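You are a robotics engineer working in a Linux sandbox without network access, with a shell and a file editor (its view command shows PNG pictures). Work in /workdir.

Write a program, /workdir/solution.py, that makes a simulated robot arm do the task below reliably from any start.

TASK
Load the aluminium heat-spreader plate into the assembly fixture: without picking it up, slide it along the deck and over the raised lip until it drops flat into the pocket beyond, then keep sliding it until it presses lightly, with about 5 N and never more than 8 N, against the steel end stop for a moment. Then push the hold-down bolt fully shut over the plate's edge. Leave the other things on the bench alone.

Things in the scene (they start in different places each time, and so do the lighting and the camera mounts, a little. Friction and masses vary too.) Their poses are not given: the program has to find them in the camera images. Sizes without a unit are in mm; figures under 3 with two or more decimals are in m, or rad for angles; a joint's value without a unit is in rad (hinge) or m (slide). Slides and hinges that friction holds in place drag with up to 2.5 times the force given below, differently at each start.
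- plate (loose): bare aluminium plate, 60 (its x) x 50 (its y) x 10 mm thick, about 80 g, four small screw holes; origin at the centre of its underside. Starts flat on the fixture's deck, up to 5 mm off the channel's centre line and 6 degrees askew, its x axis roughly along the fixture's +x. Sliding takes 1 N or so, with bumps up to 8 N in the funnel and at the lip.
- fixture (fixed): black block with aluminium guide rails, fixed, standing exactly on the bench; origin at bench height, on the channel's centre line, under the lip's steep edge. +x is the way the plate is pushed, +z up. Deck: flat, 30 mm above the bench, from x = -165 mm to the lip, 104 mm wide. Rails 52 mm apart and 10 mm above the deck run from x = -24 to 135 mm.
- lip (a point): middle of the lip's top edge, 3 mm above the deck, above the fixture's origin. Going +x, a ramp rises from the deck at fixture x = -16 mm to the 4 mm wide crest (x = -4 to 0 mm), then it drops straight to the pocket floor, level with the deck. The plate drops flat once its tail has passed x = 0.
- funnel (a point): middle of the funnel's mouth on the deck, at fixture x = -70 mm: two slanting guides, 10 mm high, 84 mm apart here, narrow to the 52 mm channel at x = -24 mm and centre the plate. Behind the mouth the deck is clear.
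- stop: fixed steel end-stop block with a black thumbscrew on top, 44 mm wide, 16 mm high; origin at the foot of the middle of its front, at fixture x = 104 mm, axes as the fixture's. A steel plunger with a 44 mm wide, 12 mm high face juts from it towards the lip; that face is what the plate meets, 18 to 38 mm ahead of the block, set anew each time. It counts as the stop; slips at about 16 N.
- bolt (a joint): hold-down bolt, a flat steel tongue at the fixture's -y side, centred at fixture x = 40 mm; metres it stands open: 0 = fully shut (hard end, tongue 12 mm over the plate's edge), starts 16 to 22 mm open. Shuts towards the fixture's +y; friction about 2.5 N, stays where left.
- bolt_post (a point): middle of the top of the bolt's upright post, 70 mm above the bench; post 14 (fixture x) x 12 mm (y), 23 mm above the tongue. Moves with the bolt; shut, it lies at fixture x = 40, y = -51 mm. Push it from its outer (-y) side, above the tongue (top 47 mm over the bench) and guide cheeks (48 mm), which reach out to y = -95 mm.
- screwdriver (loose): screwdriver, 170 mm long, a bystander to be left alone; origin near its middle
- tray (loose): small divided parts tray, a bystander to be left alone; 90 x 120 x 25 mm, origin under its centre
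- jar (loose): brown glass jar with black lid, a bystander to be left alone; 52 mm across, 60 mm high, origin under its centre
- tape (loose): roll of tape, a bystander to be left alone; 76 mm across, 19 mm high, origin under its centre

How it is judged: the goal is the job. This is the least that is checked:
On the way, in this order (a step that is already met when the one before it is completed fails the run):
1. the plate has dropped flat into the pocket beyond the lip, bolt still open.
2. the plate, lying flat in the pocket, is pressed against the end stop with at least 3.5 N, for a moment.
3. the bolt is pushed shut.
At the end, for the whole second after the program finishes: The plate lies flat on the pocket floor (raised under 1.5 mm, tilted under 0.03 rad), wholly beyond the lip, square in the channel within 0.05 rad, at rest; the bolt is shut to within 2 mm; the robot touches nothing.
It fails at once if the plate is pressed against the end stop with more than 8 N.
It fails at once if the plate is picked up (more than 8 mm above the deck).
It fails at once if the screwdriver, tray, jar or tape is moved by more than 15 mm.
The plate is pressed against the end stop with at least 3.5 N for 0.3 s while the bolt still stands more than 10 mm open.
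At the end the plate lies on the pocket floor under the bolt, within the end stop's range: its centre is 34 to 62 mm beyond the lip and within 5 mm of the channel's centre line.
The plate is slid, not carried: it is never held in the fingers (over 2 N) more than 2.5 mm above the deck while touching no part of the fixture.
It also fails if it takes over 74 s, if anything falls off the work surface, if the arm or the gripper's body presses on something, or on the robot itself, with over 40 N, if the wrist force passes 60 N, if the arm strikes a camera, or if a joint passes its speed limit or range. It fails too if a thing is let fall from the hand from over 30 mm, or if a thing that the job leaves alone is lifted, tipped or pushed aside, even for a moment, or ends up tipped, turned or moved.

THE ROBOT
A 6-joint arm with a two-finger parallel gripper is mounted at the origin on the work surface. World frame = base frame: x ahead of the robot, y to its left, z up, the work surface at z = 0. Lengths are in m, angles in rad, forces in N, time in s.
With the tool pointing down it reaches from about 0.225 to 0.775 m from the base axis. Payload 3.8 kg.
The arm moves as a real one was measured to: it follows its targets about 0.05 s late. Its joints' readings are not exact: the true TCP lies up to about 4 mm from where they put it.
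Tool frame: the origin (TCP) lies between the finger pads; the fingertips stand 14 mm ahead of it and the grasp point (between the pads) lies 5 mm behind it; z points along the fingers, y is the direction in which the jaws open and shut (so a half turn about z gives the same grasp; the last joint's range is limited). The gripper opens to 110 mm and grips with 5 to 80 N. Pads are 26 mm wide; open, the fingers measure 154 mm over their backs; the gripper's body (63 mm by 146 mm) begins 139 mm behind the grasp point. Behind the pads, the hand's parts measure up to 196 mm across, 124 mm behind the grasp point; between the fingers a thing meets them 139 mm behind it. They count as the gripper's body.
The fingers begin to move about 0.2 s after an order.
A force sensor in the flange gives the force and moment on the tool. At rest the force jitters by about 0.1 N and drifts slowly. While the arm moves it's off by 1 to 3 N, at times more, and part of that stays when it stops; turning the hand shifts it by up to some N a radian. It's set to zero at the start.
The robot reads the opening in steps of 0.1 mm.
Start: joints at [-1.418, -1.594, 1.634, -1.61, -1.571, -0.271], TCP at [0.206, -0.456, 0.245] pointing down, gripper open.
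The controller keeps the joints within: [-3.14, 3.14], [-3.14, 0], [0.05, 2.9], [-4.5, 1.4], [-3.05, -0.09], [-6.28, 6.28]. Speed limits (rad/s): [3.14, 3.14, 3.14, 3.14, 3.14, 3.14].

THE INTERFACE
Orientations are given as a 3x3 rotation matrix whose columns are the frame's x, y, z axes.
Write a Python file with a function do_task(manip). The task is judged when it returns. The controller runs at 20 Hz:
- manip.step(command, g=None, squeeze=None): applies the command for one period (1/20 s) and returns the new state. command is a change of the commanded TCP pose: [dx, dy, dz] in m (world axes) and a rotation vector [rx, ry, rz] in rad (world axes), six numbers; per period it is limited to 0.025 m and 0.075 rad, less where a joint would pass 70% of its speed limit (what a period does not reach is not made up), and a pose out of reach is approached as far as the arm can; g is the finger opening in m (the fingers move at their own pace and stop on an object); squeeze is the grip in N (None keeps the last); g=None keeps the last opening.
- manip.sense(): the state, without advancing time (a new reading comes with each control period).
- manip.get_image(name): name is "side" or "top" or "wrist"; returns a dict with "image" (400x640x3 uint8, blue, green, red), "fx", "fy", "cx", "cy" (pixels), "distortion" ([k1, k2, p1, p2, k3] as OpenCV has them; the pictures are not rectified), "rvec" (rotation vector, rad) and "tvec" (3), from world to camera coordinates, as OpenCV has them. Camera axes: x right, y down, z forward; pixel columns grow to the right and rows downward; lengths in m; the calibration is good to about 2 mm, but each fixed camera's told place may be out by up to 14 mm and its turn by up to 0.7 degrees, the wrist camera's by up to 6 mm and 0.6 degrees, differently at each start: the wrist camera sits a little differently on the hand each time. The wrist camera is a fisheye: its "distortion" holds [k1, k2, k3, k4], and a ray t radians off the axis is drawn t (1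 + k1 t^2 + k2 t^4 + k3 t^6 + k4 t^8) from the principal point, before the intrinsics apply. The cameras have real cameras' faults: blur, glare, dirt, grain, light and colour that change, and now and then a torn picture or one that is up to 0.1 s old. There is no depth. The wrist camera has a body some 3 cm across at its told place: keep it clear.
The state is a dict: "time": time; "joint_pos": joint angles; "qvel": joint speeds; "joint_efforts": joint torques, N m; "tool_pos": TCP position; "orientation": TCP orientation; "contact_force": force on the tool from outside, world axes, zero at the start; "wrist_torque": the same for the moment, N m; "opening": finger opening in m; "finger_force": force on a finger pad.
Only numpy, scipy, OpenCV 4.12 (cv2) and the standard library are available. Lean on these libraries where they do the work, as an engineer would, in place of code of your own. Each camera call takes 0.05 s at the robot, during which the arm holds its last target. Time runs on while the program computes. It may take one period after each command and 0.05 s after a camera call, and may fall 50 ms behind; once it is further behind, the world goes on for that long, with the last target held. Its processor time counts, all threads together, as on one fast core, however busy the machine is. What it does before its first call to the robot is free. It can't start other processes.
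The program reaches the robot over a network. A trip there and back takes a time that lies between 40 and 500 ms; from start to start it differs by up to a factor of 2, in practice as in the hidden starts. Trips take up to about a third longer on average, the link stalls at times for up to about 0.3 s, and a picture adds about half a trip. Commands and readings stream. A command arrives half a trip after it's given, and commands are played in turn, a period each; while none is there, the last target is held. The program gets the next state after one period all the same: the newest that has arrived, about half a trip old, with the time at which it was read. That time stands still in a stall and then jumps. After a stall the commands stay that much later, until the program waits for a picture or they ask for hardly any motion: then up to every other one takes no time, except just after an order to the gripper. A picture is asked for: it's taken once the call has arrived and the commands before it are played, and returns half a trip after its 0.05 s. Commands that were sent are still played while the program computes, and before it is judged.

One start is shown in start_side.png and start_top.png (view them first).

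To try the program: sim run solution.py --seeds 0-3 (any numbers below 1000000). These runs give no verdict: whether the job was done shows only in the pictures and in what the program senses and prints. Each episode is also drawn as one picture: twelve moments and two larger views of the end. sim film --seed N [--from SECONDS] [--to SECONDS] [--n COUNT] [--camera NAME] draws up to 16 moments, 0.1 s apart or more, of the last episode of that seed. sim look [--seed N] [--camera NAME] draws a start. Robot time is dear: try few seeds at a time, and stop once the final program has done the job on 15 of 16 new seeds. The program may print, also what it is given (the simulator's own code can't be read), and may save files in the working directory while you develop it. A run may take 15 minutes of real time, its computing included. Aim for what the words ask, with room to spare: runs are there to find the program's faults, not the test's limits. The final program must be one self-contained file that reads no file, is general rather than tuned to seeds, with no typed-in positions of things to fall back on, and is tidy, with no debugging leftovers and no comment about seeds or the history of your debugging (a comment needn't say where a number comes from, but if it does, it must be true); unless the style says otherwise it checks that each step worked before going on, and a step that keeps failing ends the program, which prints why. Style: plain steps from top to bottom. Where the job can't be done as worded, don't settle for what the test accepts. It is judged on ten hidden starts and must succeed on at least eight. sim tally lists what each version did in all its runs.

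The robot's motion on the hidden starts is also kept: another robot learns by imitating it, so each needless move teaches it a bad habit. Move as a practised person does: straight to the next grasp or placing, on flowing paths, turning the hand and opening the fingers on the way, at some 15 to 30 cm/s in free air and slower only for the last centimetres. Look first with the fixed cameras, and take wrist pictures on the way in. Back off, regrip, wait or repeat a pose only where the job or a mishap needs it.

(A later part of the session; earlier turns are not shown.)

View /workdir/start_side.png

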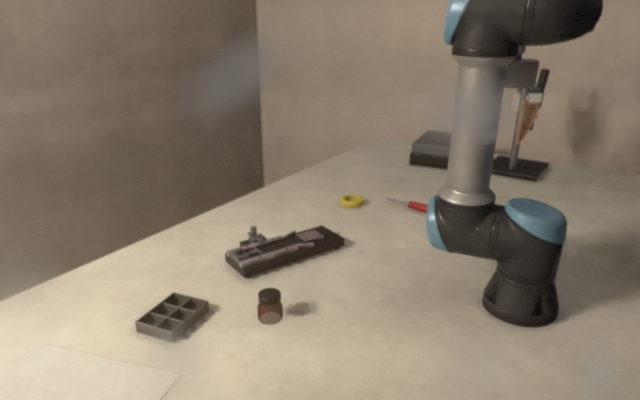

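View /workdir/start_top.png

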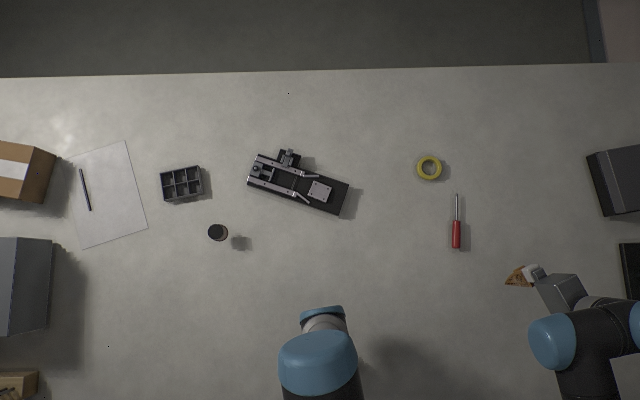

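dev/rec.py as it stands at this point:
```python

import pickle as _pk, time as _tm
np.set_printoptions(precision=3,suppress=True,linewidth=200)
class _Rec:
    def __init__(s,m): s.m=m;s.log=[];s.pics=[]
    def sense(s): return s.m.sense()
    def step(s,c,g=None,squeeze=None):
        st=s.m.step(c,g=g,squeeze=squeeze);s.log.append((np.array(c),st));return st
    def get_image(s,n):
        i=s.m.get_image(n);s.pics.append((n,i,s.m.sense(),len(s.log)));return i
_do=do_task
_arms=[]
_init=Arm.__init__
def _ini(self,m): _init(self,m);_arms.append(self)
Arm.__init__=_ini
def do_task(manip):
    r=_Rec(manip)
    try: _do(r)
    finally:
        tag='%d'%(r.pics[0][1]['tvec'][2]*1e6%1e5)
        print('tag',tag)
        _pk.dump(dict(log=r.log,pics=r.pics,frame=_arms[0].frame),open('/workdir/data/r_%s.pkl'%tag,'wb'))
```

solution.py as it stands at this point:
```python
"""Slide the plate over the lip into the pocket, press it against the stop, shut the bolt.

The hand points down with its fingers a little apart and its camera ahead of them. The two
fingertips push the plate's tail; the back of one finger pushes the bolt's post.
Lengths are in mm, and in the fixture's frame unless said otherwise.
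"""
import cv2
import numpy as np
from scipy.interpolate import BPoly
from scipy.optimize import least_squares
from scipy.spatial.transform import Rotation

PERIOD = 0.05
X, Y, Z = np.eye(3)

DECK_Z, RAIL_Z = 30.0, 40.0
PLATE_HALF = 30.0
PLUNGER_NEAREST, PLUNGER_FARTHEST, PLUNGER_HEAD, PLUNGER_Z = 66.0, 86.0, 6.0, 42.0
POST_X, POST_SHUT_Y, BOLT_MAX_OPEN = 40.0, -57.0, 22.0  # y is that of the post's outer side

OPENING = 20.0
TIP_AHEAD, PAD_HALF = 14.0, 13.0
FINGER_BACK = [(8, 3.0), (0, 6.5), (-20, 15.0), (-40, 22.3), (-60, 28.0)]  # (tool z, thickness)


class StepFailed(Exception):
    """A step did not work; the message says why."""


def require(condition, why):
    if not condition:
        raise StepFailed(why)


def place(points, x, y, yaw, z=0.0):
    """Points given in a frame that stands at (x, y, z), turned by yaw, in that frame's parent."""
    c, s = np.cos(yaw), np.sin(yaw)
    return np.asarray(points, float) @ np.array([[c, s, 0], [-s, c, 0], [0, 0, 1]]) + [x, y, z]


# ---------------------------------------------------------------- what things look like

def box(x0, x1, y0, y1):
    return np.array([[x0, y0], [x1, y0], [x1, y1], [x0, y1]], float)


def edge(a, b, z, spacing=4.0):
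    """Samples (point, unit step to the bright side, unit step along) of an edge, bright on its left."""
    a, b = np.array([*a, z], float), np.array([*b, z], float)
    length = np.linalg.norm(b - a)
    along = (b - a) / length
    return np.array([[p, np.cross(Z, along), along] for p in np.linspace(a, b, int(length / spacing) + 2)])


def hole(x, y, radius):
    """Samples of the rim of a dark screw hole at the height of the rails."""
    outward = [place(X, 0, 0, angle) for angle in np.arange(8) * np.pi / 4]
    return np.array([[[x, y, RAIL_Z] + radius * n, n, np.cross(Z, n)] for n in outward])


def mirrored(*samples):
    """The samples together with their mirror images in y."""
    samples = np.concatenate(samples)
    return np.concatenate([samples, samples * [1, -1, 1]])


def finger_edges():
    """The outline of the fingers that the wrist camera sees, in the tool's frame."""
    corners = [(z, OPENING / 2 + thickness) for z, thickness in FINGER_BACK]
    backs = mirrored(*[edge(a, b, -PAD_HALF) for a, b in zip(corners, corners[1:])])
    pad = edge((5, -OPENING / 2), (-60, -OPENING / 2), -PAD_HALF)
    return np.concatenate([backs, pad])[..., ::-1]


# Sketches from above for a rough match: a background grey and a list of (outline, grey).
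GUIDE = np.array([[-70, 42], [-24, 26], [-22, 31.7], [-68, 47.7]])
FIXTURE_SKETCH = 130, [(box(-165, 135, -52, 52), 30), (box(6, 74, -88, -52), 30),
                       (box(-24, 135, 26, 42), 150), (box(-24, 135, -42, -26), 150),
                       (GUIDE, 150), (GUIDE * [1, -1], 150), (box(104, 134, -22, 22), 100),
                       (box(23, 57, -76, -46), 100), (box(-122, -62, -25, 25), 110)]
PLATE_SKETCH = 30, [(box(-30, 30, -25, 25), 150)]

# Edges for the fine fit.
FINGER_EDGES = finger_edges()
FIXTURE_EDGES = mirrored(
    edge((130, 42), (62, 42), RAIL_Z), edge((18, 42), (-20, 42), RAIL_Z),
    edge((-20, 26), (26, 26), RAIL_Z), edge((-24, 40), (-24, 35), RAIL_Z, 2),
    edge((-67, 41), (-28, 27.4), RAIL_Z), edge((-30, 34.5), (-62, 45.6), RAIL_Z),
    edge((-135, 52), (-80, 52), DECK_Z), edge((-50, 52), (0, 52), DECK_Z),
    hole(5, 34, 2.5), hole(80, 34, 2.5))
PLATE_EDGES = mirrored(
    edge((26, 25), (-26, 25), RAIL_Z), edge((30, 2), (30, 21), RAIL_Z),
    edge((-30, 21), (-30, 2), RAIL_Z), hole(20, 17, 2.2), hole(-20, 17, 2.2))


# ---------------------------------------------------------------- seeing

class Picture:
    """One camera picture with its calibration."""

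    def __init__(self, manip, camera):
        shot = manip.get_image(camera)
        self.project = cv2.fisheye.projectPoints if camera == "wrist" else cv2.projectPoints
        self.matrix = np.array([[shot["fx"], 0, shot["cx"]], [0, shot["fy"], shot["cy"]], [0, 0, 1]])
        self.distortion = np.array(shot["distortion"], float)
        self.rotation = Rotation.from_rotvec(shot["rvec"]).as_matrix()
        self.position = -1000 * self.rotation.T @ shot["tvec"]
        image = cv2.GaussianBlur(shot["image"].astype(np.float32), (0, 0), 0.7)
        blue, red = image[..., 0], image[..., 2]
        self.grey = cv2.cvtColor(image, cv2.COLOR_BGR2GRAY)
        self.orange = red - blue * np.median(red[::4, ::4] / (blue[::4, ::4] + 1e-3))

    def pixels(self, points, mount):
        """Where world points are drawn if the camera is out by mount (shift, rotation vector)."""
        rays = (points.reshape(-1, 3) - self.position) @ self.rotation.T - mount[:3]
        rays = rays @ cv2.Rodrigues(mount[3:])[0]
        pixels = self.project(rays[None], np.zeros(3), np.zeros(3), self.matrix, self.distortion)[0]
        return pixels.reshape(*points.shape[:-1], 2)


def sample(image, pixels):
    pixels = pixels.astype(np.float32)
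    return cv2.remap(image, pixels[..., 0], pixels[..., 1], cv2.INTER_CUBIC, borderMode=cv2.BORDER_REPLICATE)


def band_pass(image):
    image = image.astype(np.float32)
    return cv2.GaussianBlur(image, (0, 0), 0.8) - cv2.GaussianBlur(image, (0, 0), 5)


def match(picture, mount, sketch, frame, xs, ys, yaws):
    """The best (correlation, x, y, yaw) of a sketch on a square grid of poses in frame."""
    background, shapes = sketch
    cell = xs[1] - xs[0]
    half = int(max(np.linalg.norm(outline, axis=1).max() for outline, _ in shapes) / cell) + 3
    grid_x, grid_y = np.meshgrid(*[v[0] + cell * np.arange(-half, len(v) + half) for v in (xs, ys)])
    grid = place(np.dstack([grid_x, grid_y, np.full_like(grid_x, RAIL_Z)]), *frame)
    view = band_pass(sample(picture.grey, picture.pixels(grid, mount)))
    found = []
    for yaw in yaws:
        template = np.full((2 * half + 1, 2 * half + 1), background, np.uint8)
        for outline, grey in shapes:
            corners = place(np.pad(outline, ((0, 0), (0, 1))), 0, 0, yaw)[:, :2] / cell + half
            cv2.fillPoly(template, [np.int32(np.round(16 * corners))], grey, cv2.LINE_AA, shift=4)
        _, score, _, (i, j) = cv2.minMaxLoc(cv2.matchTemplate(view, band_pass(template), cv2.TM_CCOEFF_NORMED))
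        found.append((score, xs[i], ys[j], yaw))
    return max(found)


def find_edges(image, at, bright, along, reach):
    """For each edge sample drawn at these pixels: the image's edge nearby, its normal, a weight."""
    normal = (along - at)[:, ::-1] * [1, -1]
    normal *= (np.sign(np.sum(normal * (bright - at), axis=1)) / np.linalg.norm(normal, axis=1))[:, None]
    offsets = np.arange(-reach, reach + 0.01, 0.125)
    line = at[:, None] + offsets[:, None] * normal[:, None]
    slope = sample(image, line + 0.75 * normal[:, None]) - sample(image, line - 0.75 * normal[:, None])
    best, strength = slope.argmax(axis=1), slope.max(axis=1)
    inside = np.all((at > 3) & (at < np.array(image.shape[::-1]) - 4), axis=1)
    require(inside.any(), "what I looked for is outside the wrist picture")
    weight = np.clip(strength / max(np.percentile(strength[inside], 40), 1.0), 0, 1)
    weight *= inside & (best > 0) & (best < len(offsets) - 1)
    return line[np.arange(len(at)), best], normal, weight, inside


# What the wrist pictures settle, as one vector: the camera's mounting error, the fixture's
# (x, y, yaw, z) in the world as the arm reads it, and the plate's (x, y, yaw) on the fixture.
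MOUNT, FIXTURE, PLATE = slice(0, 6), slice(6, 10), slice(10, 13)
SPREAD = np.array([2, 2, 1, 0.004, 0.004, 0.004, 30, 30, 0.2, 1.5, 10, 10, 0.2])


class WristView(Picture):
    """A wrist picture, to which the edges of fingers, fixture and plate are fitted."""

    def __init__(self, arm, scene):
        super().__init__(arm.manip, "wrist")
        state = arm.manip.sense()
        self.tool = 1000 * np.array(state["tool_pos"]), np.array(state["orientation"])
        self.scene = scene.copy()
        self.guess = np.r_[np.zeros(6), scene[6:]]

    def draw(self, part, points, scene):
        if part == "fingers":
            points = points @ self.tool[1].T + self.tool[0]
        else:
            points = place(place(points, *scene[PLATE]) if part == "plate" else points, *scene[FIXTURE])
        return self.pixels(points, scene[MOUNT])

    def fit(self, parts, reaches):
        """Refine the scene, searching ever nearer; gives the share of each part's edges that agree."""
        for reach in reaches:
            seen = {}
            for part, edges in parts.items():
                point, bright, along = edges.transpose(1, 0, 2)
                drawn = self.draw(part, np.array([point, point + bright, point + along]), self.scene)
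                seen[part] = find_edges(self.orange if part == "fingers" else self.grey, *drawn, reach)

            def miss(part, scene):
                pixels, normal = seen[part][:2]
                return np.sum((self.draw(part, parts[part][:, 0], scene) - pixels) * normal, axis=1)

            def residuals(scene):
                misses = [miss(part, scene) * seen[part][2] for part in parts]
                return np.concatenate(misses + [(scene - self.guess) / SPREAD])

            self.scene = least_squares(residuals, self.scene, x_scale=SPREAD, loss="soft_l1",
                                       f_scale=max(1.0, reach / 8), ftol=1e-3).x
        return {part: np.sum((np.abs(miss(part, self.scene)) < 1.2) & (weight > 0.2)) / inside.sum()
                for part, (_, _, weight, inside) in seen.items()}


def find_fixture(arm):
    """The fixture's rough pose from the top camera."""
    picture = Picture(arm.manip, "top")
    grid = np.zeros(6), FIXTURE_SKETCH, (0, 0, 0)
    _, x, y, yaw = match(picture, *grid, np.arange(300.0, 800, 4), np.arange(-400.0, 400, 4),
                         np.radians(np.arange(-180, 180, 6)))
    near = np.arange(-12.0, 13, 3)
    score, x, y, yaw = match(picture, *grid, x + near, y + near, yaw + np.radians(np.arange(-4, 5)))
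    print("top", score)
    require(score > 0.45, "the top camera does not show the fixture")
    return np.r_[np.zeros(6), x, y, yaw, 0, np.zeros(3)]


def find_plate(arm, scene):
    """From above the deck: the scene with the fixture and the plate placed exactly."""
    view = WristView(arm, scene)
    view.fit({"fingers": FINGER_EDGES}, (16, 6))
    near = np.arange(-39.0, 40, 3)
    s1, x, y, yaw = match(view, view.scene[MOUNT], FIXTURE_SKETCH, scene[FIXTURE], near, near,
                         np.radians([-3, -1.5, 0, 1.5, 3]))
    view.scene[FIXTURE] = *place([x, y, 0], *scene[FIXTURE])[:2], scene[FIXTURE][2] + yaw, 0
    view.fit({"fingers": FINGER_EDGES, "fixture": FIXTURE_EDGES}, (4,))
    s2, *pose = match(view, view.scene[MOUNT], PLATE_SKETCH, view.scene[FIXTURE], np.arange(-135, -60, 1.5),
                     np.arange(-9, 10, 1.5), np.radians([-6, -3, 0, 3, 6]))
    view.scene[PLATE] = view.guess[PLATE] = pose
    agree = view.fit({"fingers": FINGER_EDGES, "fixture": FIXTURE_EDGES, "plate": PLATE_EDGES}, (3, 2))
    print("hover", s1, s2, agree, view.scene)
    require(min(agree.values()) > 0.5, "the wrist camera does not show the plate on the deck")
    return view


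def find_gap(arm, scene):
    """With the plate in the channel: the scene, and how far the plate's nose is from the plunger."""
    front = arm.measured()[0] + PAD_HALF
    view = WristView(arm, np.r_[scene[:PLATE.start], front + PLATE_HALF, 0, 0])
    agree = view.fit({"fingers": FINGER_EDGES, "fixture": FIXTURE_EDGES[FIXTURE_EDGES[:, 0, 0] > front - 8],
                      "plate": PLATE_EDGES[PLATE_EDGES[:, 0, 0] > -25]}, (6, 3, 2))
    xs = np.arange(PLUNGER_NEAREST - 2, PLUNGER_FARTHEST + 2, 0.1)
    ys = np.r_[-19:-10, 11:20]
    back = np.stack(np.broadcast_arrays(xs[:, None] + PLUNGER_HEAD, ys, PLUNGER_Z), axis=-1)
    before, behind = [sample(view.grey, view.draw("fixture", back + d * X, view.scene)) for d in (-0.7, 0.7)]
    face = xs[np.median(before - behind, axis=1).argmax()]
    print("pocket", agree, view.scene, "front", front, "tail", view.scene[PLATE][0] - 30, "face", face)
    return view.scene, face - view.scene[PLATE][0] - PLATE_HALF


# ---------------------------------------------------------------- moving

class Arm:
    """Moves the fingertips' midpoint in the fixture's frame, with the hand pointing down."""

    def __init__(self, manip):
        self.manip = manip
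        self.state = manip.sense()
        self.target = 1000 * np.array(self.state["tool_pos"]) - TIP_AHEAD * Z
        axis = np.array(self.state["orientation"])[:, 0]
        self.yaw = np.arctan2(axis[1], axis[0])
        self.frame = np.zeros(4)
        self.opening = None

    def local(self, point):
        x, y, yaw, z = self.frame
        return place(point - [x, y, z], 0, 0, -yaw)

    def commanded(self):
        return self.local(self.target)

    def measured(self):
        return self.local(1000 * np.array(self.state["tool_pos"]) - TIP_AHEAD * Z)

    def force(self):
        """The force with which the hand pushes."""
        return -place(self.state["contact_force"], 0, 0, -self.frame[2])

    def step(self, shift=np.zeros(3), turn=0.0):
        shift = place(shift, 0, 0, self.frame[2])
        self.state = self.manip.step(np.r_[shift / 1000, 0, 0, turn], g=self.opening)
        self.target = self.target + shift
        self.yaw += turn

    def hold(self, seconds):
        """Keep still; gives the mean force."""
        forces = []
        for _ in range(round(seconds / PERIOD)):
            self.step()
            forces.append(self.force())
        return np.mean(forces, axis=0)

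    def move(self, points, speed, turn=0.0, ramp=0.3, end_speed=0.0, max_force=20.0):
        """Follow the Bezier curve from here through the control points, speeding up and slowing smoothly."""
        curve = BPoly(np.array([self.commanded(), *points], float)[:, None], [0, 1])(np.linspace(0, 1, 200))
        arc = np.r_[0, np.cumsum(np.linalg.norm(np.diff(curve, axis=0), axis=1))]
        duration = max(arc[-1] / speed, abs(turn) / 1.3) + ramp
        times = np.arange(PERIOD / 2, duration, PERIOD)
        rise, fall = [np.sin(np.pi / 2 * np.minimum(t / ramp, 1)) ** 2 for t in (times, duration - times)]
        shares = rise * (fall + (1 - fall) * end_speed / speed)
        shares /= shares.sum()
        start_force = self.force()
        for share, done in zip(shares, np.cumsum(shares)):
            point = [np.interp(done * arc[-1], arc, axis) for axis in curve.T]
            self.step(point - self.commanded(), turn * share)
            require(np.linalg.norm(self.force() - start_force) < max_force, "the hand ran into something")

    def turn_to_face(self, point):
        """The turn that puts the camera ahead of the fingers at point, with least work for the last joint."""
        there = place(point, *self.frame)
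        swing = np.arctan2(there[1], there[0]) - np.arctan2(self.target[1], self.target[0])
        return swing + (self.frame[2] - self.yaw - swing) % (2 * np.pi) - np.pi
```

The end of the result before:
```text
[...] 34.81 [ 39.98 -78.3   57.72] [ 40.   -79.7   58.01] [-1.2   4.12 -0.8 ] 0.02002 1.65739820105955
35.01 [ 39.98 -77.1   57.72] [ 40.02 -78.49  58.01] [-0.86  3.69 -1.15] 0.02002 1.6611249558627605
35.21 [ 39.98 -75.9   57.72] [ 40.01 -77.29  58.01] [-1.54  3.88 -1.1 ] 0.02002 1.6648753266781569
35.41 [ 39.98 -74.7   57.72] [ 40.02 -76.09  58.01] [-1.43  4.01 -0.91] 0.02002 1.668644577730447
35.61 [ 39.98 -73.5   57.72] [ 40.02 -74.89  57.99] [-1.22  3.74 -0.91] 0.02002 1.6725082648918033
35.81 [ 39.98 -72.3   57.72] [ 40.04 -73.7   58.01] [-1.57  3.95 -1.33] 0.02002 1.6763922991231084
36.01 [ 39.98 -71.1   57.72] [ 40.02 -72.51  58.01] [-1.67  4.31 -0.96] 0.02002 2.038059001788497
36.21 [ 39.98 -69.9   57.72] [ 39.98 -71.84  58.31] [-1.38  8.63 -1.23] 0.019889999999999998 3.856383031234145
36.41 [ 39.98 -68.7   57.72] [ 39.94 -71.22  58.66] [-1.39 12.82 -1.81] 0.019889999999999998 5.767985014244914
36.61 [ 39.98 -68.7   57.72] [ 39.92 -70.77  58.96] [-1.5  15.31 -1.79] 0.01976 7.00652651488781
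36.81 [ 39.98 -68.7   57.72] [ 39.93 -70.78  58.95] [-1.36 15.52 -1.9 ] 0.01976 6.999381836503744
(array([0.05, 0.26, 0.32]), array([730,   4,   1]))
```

```bash
cd /workdir; python3 - <<'E'
s=open('dev/base.py').read()
head=s[:s.index('# What the wrist pictures settle')]
head=head.replace('''OPENING = 20.0
TIP_AHEAD, PAD_HALF = 14.0, 13.0
''','''OPENING = 20.0
TIP_AHEAD, PAD_HALF = 14.0, 13.0
PUSH_REACH = 11.0  # from the fingertips' midpoint to the tail of the plate they push
BACK_REACH = 15.7  # from that midpoint to the post that a finger's back pushes
''').replace('''(tool z, thickness)

''','''(tool z, thickness)

HOVER = np.array([-135.0, 0, 160])
PUSH_Z = DECK_Z + 6  # above the lip, below the plate's top
POST_PUSH_Z = 59.0  # above the guide cheeks, below the post's top
TAIL_GOAL = 3.0  # past the lip, yet the nose is short of the nearest plunger setting
STOP_FORCE, BOLT_FORCE, TOUCH_FORCE = 5.0, 11.0, 2.0
ACCELERATION, TURN_RATE = 600.0, 1.35
TRIES = 3

''')
tail='''# What the wrist pictures settle, as one vector: the camera's mounting error, the fixture's
# (x, y, yaw, z) in the world as the arm reads it, the plate's (x, y, yaw) on the fixture, and
# how far the plate's tail is raised. The spreads say how far each may be from its guess.
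MOUNT, FIXTURE, PLATE, FIXTURE_Z, LIFT = slice(0, 6), slice(6, 10), slice(10, 13), 9, 13
HOVER_SPREAD = np.array([2, 2, 1, 0.004, 0.004, 0.004, 30, 30, 0.2, 1, 10, 10, 0.2, 0.05])
POCKET_SPREAD = np.array([2, 2, 2, 0.004, 0.004, 0.004, 5, 5, 0.02, 0.1, 10, 1, 0.02, 5])


class WristView(Picture):
    """A wrist picture, to which the edges of fingers, fixture and plate are fitted."""

    def __init__(self, arm, scene, spread):
        super().__init__(arm.manip, "wrist")
        state = arm.manip.sense()
        self.tool_position, self.tool_axes = 1000 * np.array(state["tool_pos"]), np.array(state["orientation"])
        self.scene, self.guess, self.spread = scene.copy(), scene.copy(), spread
        self.guess[MOUNT] = 0

    def draw(self, part, points, scene):
        """The pixels of points given in a part's own frame."""
        if part == "fingers":
            return self.pixels(points @ self.tool_axes.T + self.tool_position, scene[MOUNT])
        if part == "plate":
            raised = scene[LIFT] * (PLATE_HALF - points[..., :1]) / (2 * PLATE_HALF)
            points = place(points + raised * Z, *scene[PLATE])
        return self.pixels(place(points, *scene[FIXTURE]), scene[MOUNT])

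    def fit(self, parts, reaches):
        """Refine the scene, searching ever nearer; gives the worst part's share of agreeing edges."""
        seen = {}

        def miss(part, scene):
            pixels, normal = seen[part][:2]
            return np.sum((self.draw(part, parts[part][:, 0], scene) - pixels) * normal, axis=1)

        def residuals(scene):
            misses = [miss(part, scene) * seen[part][2] for part in parts]
            return np.concatenate(misses + [(scene - self.guess) / self.spread])

        for reach in reaches:
            for part, edges in parts.items():
                point, bright, along = edges.transpose(1, 0, 2)
                drawn = self.draw(part, np.array([point, point + bright, point + along]), self.scene)
                seen[part] = find_edges(self.orange if part == "fingers" else self.grey, *drawn, reach)
            self.scene = least_squares(residuals, self.scene, x_scale=self.spread, loss="soft_l1",
                                       f_scale=max(1.0, reach / 8), ftol=1e-3).x
        print([round(float(np.mean(((np.abs(miss(part, self.scene)) < 1.5) & (weight > 0.2))[inside])),2) for part, (_, _, weight, inside) in seen.items()], self.scene) #DBG
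        return min(np.mean(((np.abs(miss(part, self.scene)) < 1.5) & (weight > 0.2))[inside])
                   for part, (_, _, weight, inside) in seen.items())


def find_fixture(arm):
    """The scene with the fixture placed roughly, from the top camera."""
    for _ in range(TRIES):
        search = Picture(arm.manip, "top"), np.zeros(6), FIXTURE_SKETCH, (0, 0, 0)
        _, x, y, yaw = match(*search, np.arange(250.0, 780, 4), np.arange(-400.0, 400, 4),
                             np.radians(np.arange(-180, 180, 6)))
        near = np.arange(-12.0, 13, 3)
        score, x, y, yaw = match(*search, x + near, y + near, yaw + np.radians(np.arange(-4, 5)))
        print('top', score, x, y, yaw) #DBG
        if score > 0.45:
            scene = np.zeros(len(HOVER_SPREAD))
            scene[FIXTURE] = x, y, yaw, 0
            return scene
    raise StepFailed("the top camera does not show the fixture")


def find_plate(arm, scene):
    """The scene with fixture and plate placed exactly, from the wrist camera above the deck."""
    for _ in range(TRIES):
        view = WristView(arm, scene, HOVER_SPREAD)
        parts = {"fingers": FINGER_EDGES}
        view.fit(parts, (16, 6))

        near = np.arange(-39.0, 40, 3)
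        _, x, y, yaw = match(view, view.scene[MOUNT], FIXTURE_SKETCH, scene[FIXTURE], near, near,
                             np.radians([-3, -1.5, 0, 1.5, 3]))
        view.scene[FIXTURE] += *place([x, y, 0], 0, 0, scene[FIXTURE][2])[:2], yaw, 0
        parts["fixture"] = FIXTURE_EDGES
        view.fit(parts, (4,))

        _, *pose = match(view, view.scene[MOUNT], PLATE_SKETCH, view.scene[FIXTURE], np.arange(-135, -60, 1.5),
                         np.arange(-9, 10, 1.5), np.radians([-6, -3, 0, 3, 6]))
        view.scene[PLATE] = view.guess[PLATE] = pose
        parts["plate"] = PLATE_EDGES
        if view.fit(parts, (3, 2)) > 0.6:
            return view.scene
    raise StepFailed("the wrist camera does not show the plate on the deck")


def look_into_channel(arm, scene):
    """A wrist view fitted to the plate that lies in the channel, just ahead of the fingertips."""
    tail = arm.measured()[0] + PUSH_REACH
    scene = scene.copy()
    scene[PLATE] = tail + PLATE_HALF, 0, 0
    parts = {"fingers": FINGER_EDGES,
             "fixture": FIXTURE_EDGES[FIXTURE_EDGES[:, 0, 0] > tail - 6],
             "plate": PLATE_EDGES[PLATE_EDGES[:, 0, 0] > -PLATE_HALF]}
    for _ in range(TRIES):
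        view = WristView(arm, scene, POCKET_SPREAD)
        if view.fit(parts, (5, 3, 2)) > 0.6:
            print('expected tail',tail,'seen',view.scene[10]-30,'lift',view.scene[LIFT]) #DBG
            return view
    raise StepFailed("the wrist camera does not show the plate in the channel")


def find_plunger(view):
    """The x of the plunger's face: the nearer of what the two edges of its bright head say."""
    xs = np.arange(PLUNGER_NEAREST - 2, PLUNGER_FARTHEST + 2, 0.1)
    face = np.stack(np.broadcast_arrays(xs[:, None], np.r_[-19:-10, 11:20], PLUNGER_Z), axis=-1)

    def brightening(offset):
        before, beyond = [sample(view.grey, view.draw("fixture", face + (offset + d) * X, view.scene))
                          for d in (-0.7, 0.7)]
        return np.median(beyond - before, axis=1)

    print('plunger',xs[brightening(0).argmax()], xs[brightening(PLUNGER_HEAD).argmin()]) #DBG
    return min(xs[brightening(0).argmax()], xs[brightening(PLUNGER_HEAD).argmin()])


# ---------------------------------------------------------------- moving

class Arm:
    """Moves the fingertips' midpoint in the fixture's frame, with the hand pointing down."""

    def __init__(self, manip):
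        self.manip = manip
        self.state = manip.sense()
        self.target = 1000 * np.array(self.state["tool_pos"]) - TIP_AHEAD * Z
        axis = np.array(self.state["orientation"])[:, 0]
        self.yaw = np.arctan2(axis[1], axis[0])
        self.speed = 0.0
        self.frame = np.zeros(4)

    def local(self, point):
        x, y, yaw, z = self.frame
        return place(point - [x, y, z], 0, 0, -yaw)

    def commanded(self):
        return self.local(self.target)

    def measured(self):
        return self.local(1000 * np.array(self.state["tool_pos"]) - TIP_AHEAD * Z)

    def force(self):
        """The force with which the hand pushes, plus the sensor's wandering zero."""
        return -place(self.state["contact_force"], 0, 0, -self.frame[2])

    def turn_needed(self, point):
        """The turn that puts the camera ahead of the fingers at point, the shorter way for the last joint."""
        there = place(point, *self.frame)
        swing = np.arctan2(there[1], there[0]) - np.arctan2(self.target[1], self.target[0])
        return swing + (self.frame[2] - self.yaw - swing) % (2 * np.pi) - np.pi

    def step(self, shift, turn=0.0):
        shift = place(shift, 0, 0, self.frame[2])
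        self.state = self.manip.step(np.r_[shift / 1000, 0, 0, turn], g=OPENING / 1000)
        self.target = self.target + shift
        self.yaw += turn
        self.speed = np.linalg.norm(shift) / PERIOD

    def glide(self, shift, seconds):
        """Move evenly by shift; gives the force over the second half of that time."""
        steps, forces = round(seconds / PERIOD), []
        for _ in range(steps):
            self.step(shift / steps)
            forces.append(self.force())
        return np.median(forces[steps // 2:], axis=0)

    def settle(self):
        """Wait for the lagging arm, and a picture that may be a little old, to catch up."""
        return self.glide(np.zeros(3), 0.2)

    def move(self, points, speed, end_speed=0.0, turn=0.0, max_force=15.0):
        """Follow the Bezier curve with these further control points; False if something blocks it."""
        curve = BPoly(np.array([self.commanded(), *points], float)[:, None], [0, 1])(np.linspace(0, 1, 200))
        arc = np.r_[0, np.cumsum(np.linalg.norm(np.diff(curve, axis=0), axis=1))]
        if turn:
            speed = min(speed, TURN_RATE * arc[-1] / abs(turn))
        zero, left, kick = self.force(), arc[-1], ACCELERATION * PERIOD
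        while left > 1e-6:
            braking = np.sqrt((end_speed + kick / 2) ** 2 + 2 * ACCELERATION * left) - kick
            advance = min(left, PERIOD * min(speed, self.speed + kick, max(braking, end_speed, 10)))
            left -= advance
            point = [np.interp(arc[-1] - left, arc, axis) for axis in curve.T]
            self.step(point - self.commanded(), turn * advance / arc[-1])
            if np.linalg.norm(self.force() - zero) > max_force:
                return False
        self.speed = end_speed
        return True

    def press(self, direction, zero, force, gain, lead, limit, seconds):
        """Advance until the push has stayed near force for some seconds; False if it passes limit first.

        The speed is gain times the missing force. The command never runs more than lead ahead of
        the last reading, so a late or stalled reading cannot cause a hard push.
        """
        since, deadline = None, self.state["time"] + 10
        while self.measured() @ direction < limit and self.state["time"] < deadline:
            missing = force - (self.force() - zero) @ direction
            room = lead - (self.commanded() - self.measured()) @ direction
            if abs(missing) > 0.2 * force:
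                since = None
            elif since is None:
                since = self.state["time"]
            elif self.state["time"] - since >= seconds:
                return True
            self.step(min(gain * missing * PERIOD, max(room, 0)) * direction)
        return False


# ---------------------------------------------------------------- the steps

def hover_over_deck(arm):
    """Fly to above the plate's tail, turning the hand and narrowing the fingers on the way."""
    # Turning the hand shifts the force sensor's zero a lot, hence the wide force limit.
    require(arm.move([HOVER], 260, turn=arm.turn_needed(HOVER), max_force=45), "blocked on the way to the fixture")
    arm.settle()


def touch_deck(arm, scene):
    """Come down behind the plate and feel for the deck, whose height the arm reads too roughly."""
    x = scene[PLATE][0] - PLATE_HALF - PUSH_REACH - 7
    low = np.array([x, 0, DECK_Z + 5])
    require(arm.move([low + 50 * Z, low], 200, end_speed=8, turn=arm.turn_needed(low)), "blocked above the deck")
    forces = []
    while len(forces) < 6 or np.median(forces[-6:-2]) - forces[-1] < TOUCH_FORCE:
        require(arm.measured()[2] > DECK_Z - 8 and len(forces) < 100, "did not feel the deck")
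        room = 1.2 - (arm.measured() - arm.commanded())[2]
        arm.step(-np.clip(room, 0, 8 * PERIOD) * Z)
        forces.append(arm.force()[2])
    print('deck', arm.state['time'], arm.measured()[2]-DECK_Z, 'abs', arm.measured()[2]-DECK_Z+arm.frame[3], np.round(forces,1)) #DBG
    scene[FIXTURE_Z] += arm.measured()[2] - DECK_Z
    arm.frame = scene[FIXTURE].copy()


def slide_into_pocket(arm, scene):
    """Push the plate through the funnel and over the lip; gives the view of it lying flat."""
    goal = np.array([TAIL_GOAL - PUSH_REACH, 0, PUSH_Z])
    for _ in range(TRIES):
        raised = np.r_[arm.commanded()[0], 0, PUSH_Z]
        if not arm.move([raised, raised, raised, goal], 70):
            arm.move([arm.measured() - 5 * X], 40)
            continue
        arm.settle()
        view = look_into_channel(arm, scene)
        tail = view.scene[PLATE][0] - PLATE_HALF
        if tail < 0.5:
            goal[0] += TAIL_GOAL - tail
        elif view.scene[LIFT] > 1.8:
            goal[0] -= 1.5  # the tail hangs on the fingers: let it go
        else:
            return view
    raise StepFailed("the plate does not drop flat into the pocket")


def press_against_stop(arm, view):
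    """Close the gap to the plunger, press for a moment and let go; gives the force sensor's zero."""
    gap = find_plunger(view) - view.scene[PLATE][0] - PLATE_HALF
    start = arm.commanded()
    require(arm.move([start + max(gap - 2.2, 0) * X], 40, end_speed=3), "the plate jams in the pocket")
    zero = arm.glide(np.clip(gap - 1, 0, 1.2) * X, 0.4)
    limit = PLUNGER_FARTHEST - 2 * PLATE_HALF - PUSH_REACH + 5
    require(arm.press(X, zero, STOP_FORCE, gain=0.7, lead=1.2, limit=limit, seconds=0.7),
            "could not press the plate against the stop with a steady force")
    print('gap',gap,'went',arm.commanded()[0]-start[0],'defl',arm.commanded()[0]-arm.measured()[0],'F',arm.force()-zero,'t',arm.state['time']) #DBG
    require(arm.commanded()[0] - start[0] > gap - 2, "the plate sticks short of the stop")
    arm.move([arm.commanded() - 3 * X], 30, end_speed=30)
    return zero


def shut_bolt(arm, zero):
    """Arc over the post, push it to its hard end from outside, and lift away."""
    shut = np.array([POST_X, POST_SHUT_Y - BACK_REACH, POST_PUSH_Z])
    outside = shut - (BOLT_MAX_OPEN + 5) * Y
    rise = arm.commanded() - 4 * X + 65 * Z
    require(arm.move([rise, outside - 12 * Y + 65 * Z, outside - 6 * Y + 15 * Z, outside], 170, end_speed=30),
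            "blocked on the way to the bolt")
    arm.move([shut - 1.5 * Y], 35, end_speed=8)
    pressed = arm.press(Y, zero, BOLT_FORCE, gain=1.0, lead=2.5, limit=shut[1] + 6, seconds=0.15)
    short = shut[1] - arm.measured()[1]
    print('bolt short',short,arm.force()-zero,arm.state['time']) #DBG
    clear = arm.commanded() - 10 * Y
    arm.move([clear, clear + 45 * Z], 150, max_force=30)
    require(pressed, "did not feel the bolt's hard end")
    require(short < 2, f"the bolt sticks {short:.1f} mm short of shut")


def do_task(manip):
    arm = Arm(manip)
    try:
        scene = find_fixture(arm)
        arm.frame = scene[FIXTURE].copy()
        hover_over_deck(arm)
        scene = find_plate(arm, scene)
        arm.frame = scene[FIXTURE].copy()
        touch_deck(arm, scene)
        view = slide_into_pocket(arm, scene)
        zero = press_against_stop(arm, view)
        arm.frame[:3] = view.scene[FIXTURE][:3]
        shut_bolt(arm, zero)
    except StepFailed as failure:
        print(f"Stopped: {failure}.")
    else:
        print("Done: the plate is against the stop and the bolt is shut.")
'''
open('dev/main.py','w').write(head+tail)
E
cat > dev/off.py <<'E'
import sys,pickle,numpy as np;sys.path.insert(0,'dev')
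import main as S
np.set_printoptions(precision=3,suppress=True,linewidth=200)
class M:
    def __init__(s,p): s.p=p
    def get_image(s,n): return s.p[1]
    def sense(s): return s.p[2]
for tag in sys.argv[1:]:
    d=pickle.load(open('data/r_%s.pkl'%tag,'rb'));P=d['pics'];print(tag)
    sc=S.find_fixture(S.Arm(M(P[0])));sc=S.find_plate(S.Arm(M(P[1])),sc)
    sc[9]=d['frame'][3]+{'17901':-2.3,'32779':-1.3}[tag]
    for k in (2,3):
        a=S.Arm(M(P[k]));a.frame=sc[6:10];v=S.look_into_channel(a,sc);S.find_plunger(v)
# clearance of the arc
from scipy.interpolate import BPoly
for x0 in (-8,2,13):
    st=np.array([x0,0,36.]);o=np.array([40,-99.7,59]);X,Y,Z=np.eye(3)
    c=BPoly(np.array([st,st-4*X+65*Z,o-12*Y+65*Z,o-6*Y+15*Z,o])[:,None],[0,1])(np.linspace(0,1,200))
    h=np.arange(0,40,1.);w=np.interp(h,[0,11,40],[11.5,15.7,27])
    F=np.array([[x,s*ww,hh] for hh,ww in zip(h,w) for s in np.linspace(-1,1,9) for x in np.linspace(-13,13,7)])
    Pt=c[:,None]+F
    for n,lo,hi in [('post',[33,-79,0],[47,-61,70]),('cheek',[22,-95,0],[58,-29,48]),('rail',[-24,-42,0],[135,-26,40])]:
        dd=np.linalg.norm(np.maximum(0,np.maximum(lo-Pt,Pt-hi)),axis=2).min(1);print(x0,n,dd.min().round(1),c[dd.argmin()],c[:,2].max().round())
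E
python3 dev/off.py 17901 32779
```

```text
17901
top 0.7273532152175903 547.0 17.0 1.1693705988362009
[0.99] [ -0.31    2.97    0.073   0.021   0.006   0.017 547.     17.      1.169   0.      0.      0.      0.      0.   ]
[0.9, 0.97] [  0.088   0.237   0.875   0.007   0.003   0.016 541.987  12.025   1.178   0.703   0.      0.      0.      0.   ]
[0.9, 0.99, 1.0] [  0.193  -0.528   0.942   0.004   0.002   0.01  540.861  11.744   1.182   0.868 -84.301   4.243   0.043   0.   ]
[0.81, 0.95, 0.8] [  0.362  -0.55    3.043   0.005   0.002   0.012 540.527  11.537   1.18   -0.98   26.007   1.037  -0.005   2.295]
expected tail -3.956655979149625 seen -3.9932226039829253 lift 2.2947458964946934
plunger 76.69999999999928 77.19999999999925
[0.9, 1.0, 0.92] [ -0.209   1.311   3.62    0.014   0.005   0.016 540.568  11.808   1.176  -0.98   46.63    0.95   -0.005  -3.961]
expected tail 17.9859325212129 seen 16.630268621114702 lift -3.960782175126922
plunger 68.49999999999974 77.29999999999924
32779
top 0.7674316167831421 514.0 124.0 1.9198621771937625
[0.99] [  2.46    4.692   0.098   0.029   0.017   0.009 514.    124.      1.92    0.      0.      0.      0.      0.   ]
[0.88, 1.0] [  2.35    1.555   0.253   0.013   0.017   0.007 531.388 103.362   1.931   0.118   0.      0.      0.      0.   ]
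[0.88, 1.0, 1.0] [  3.513   0.399   0.184   0.008   0.011   0.003 530.214 102.309   1.934   0.036 -91.835  -0.817  -0.015   0.   ]
[0.82, 0.99, 0.93] [  4.897   0.035   2.278   0.006   0.004   0.002 529.763 101.288   1.935  -1.192  26.87    1.175  -0.001   5.297]
expected tail -3.947495348870145 seen -3.130203547316327 lift 5.296888445401964
plunger 76.99999999999926 76.49999999999929
[0.88, 1.0, 0.91] [  4.713   1.845   2.664   0.015   0.005   0.006 529.772 101.771   1.931  -1.191  46.696   1.396  -0.001   2.787]
expected tail 17.064801603338577 seen 16.695685703354656 lift 2.787239292345764
plunger 78.29999999999919 76.69999999999928
-8 post 4.7 [ 40.  -99.7  59. ] 96.0
-8 cheek 11.0 [ 40.  -99.7  59. ] 96.0
-8 rail 12.1 [-8.  0. 36.] 96.0
2 post 4.7 [ 40.  -99.7  59. ] 96.0
2 cheek 11.0 [ 40.  -99.7  59. ] 96.0
2 rail 12.1 [ 2.  0. 36.] 96.0
13 post 4.7 [ 40.  -99.7  59. ] 96.0
13 cheek 11.0 [ 40.  -99.7  59. ] 96.0
13 rail 12.1 [13.  0. 36.] 96.0
```

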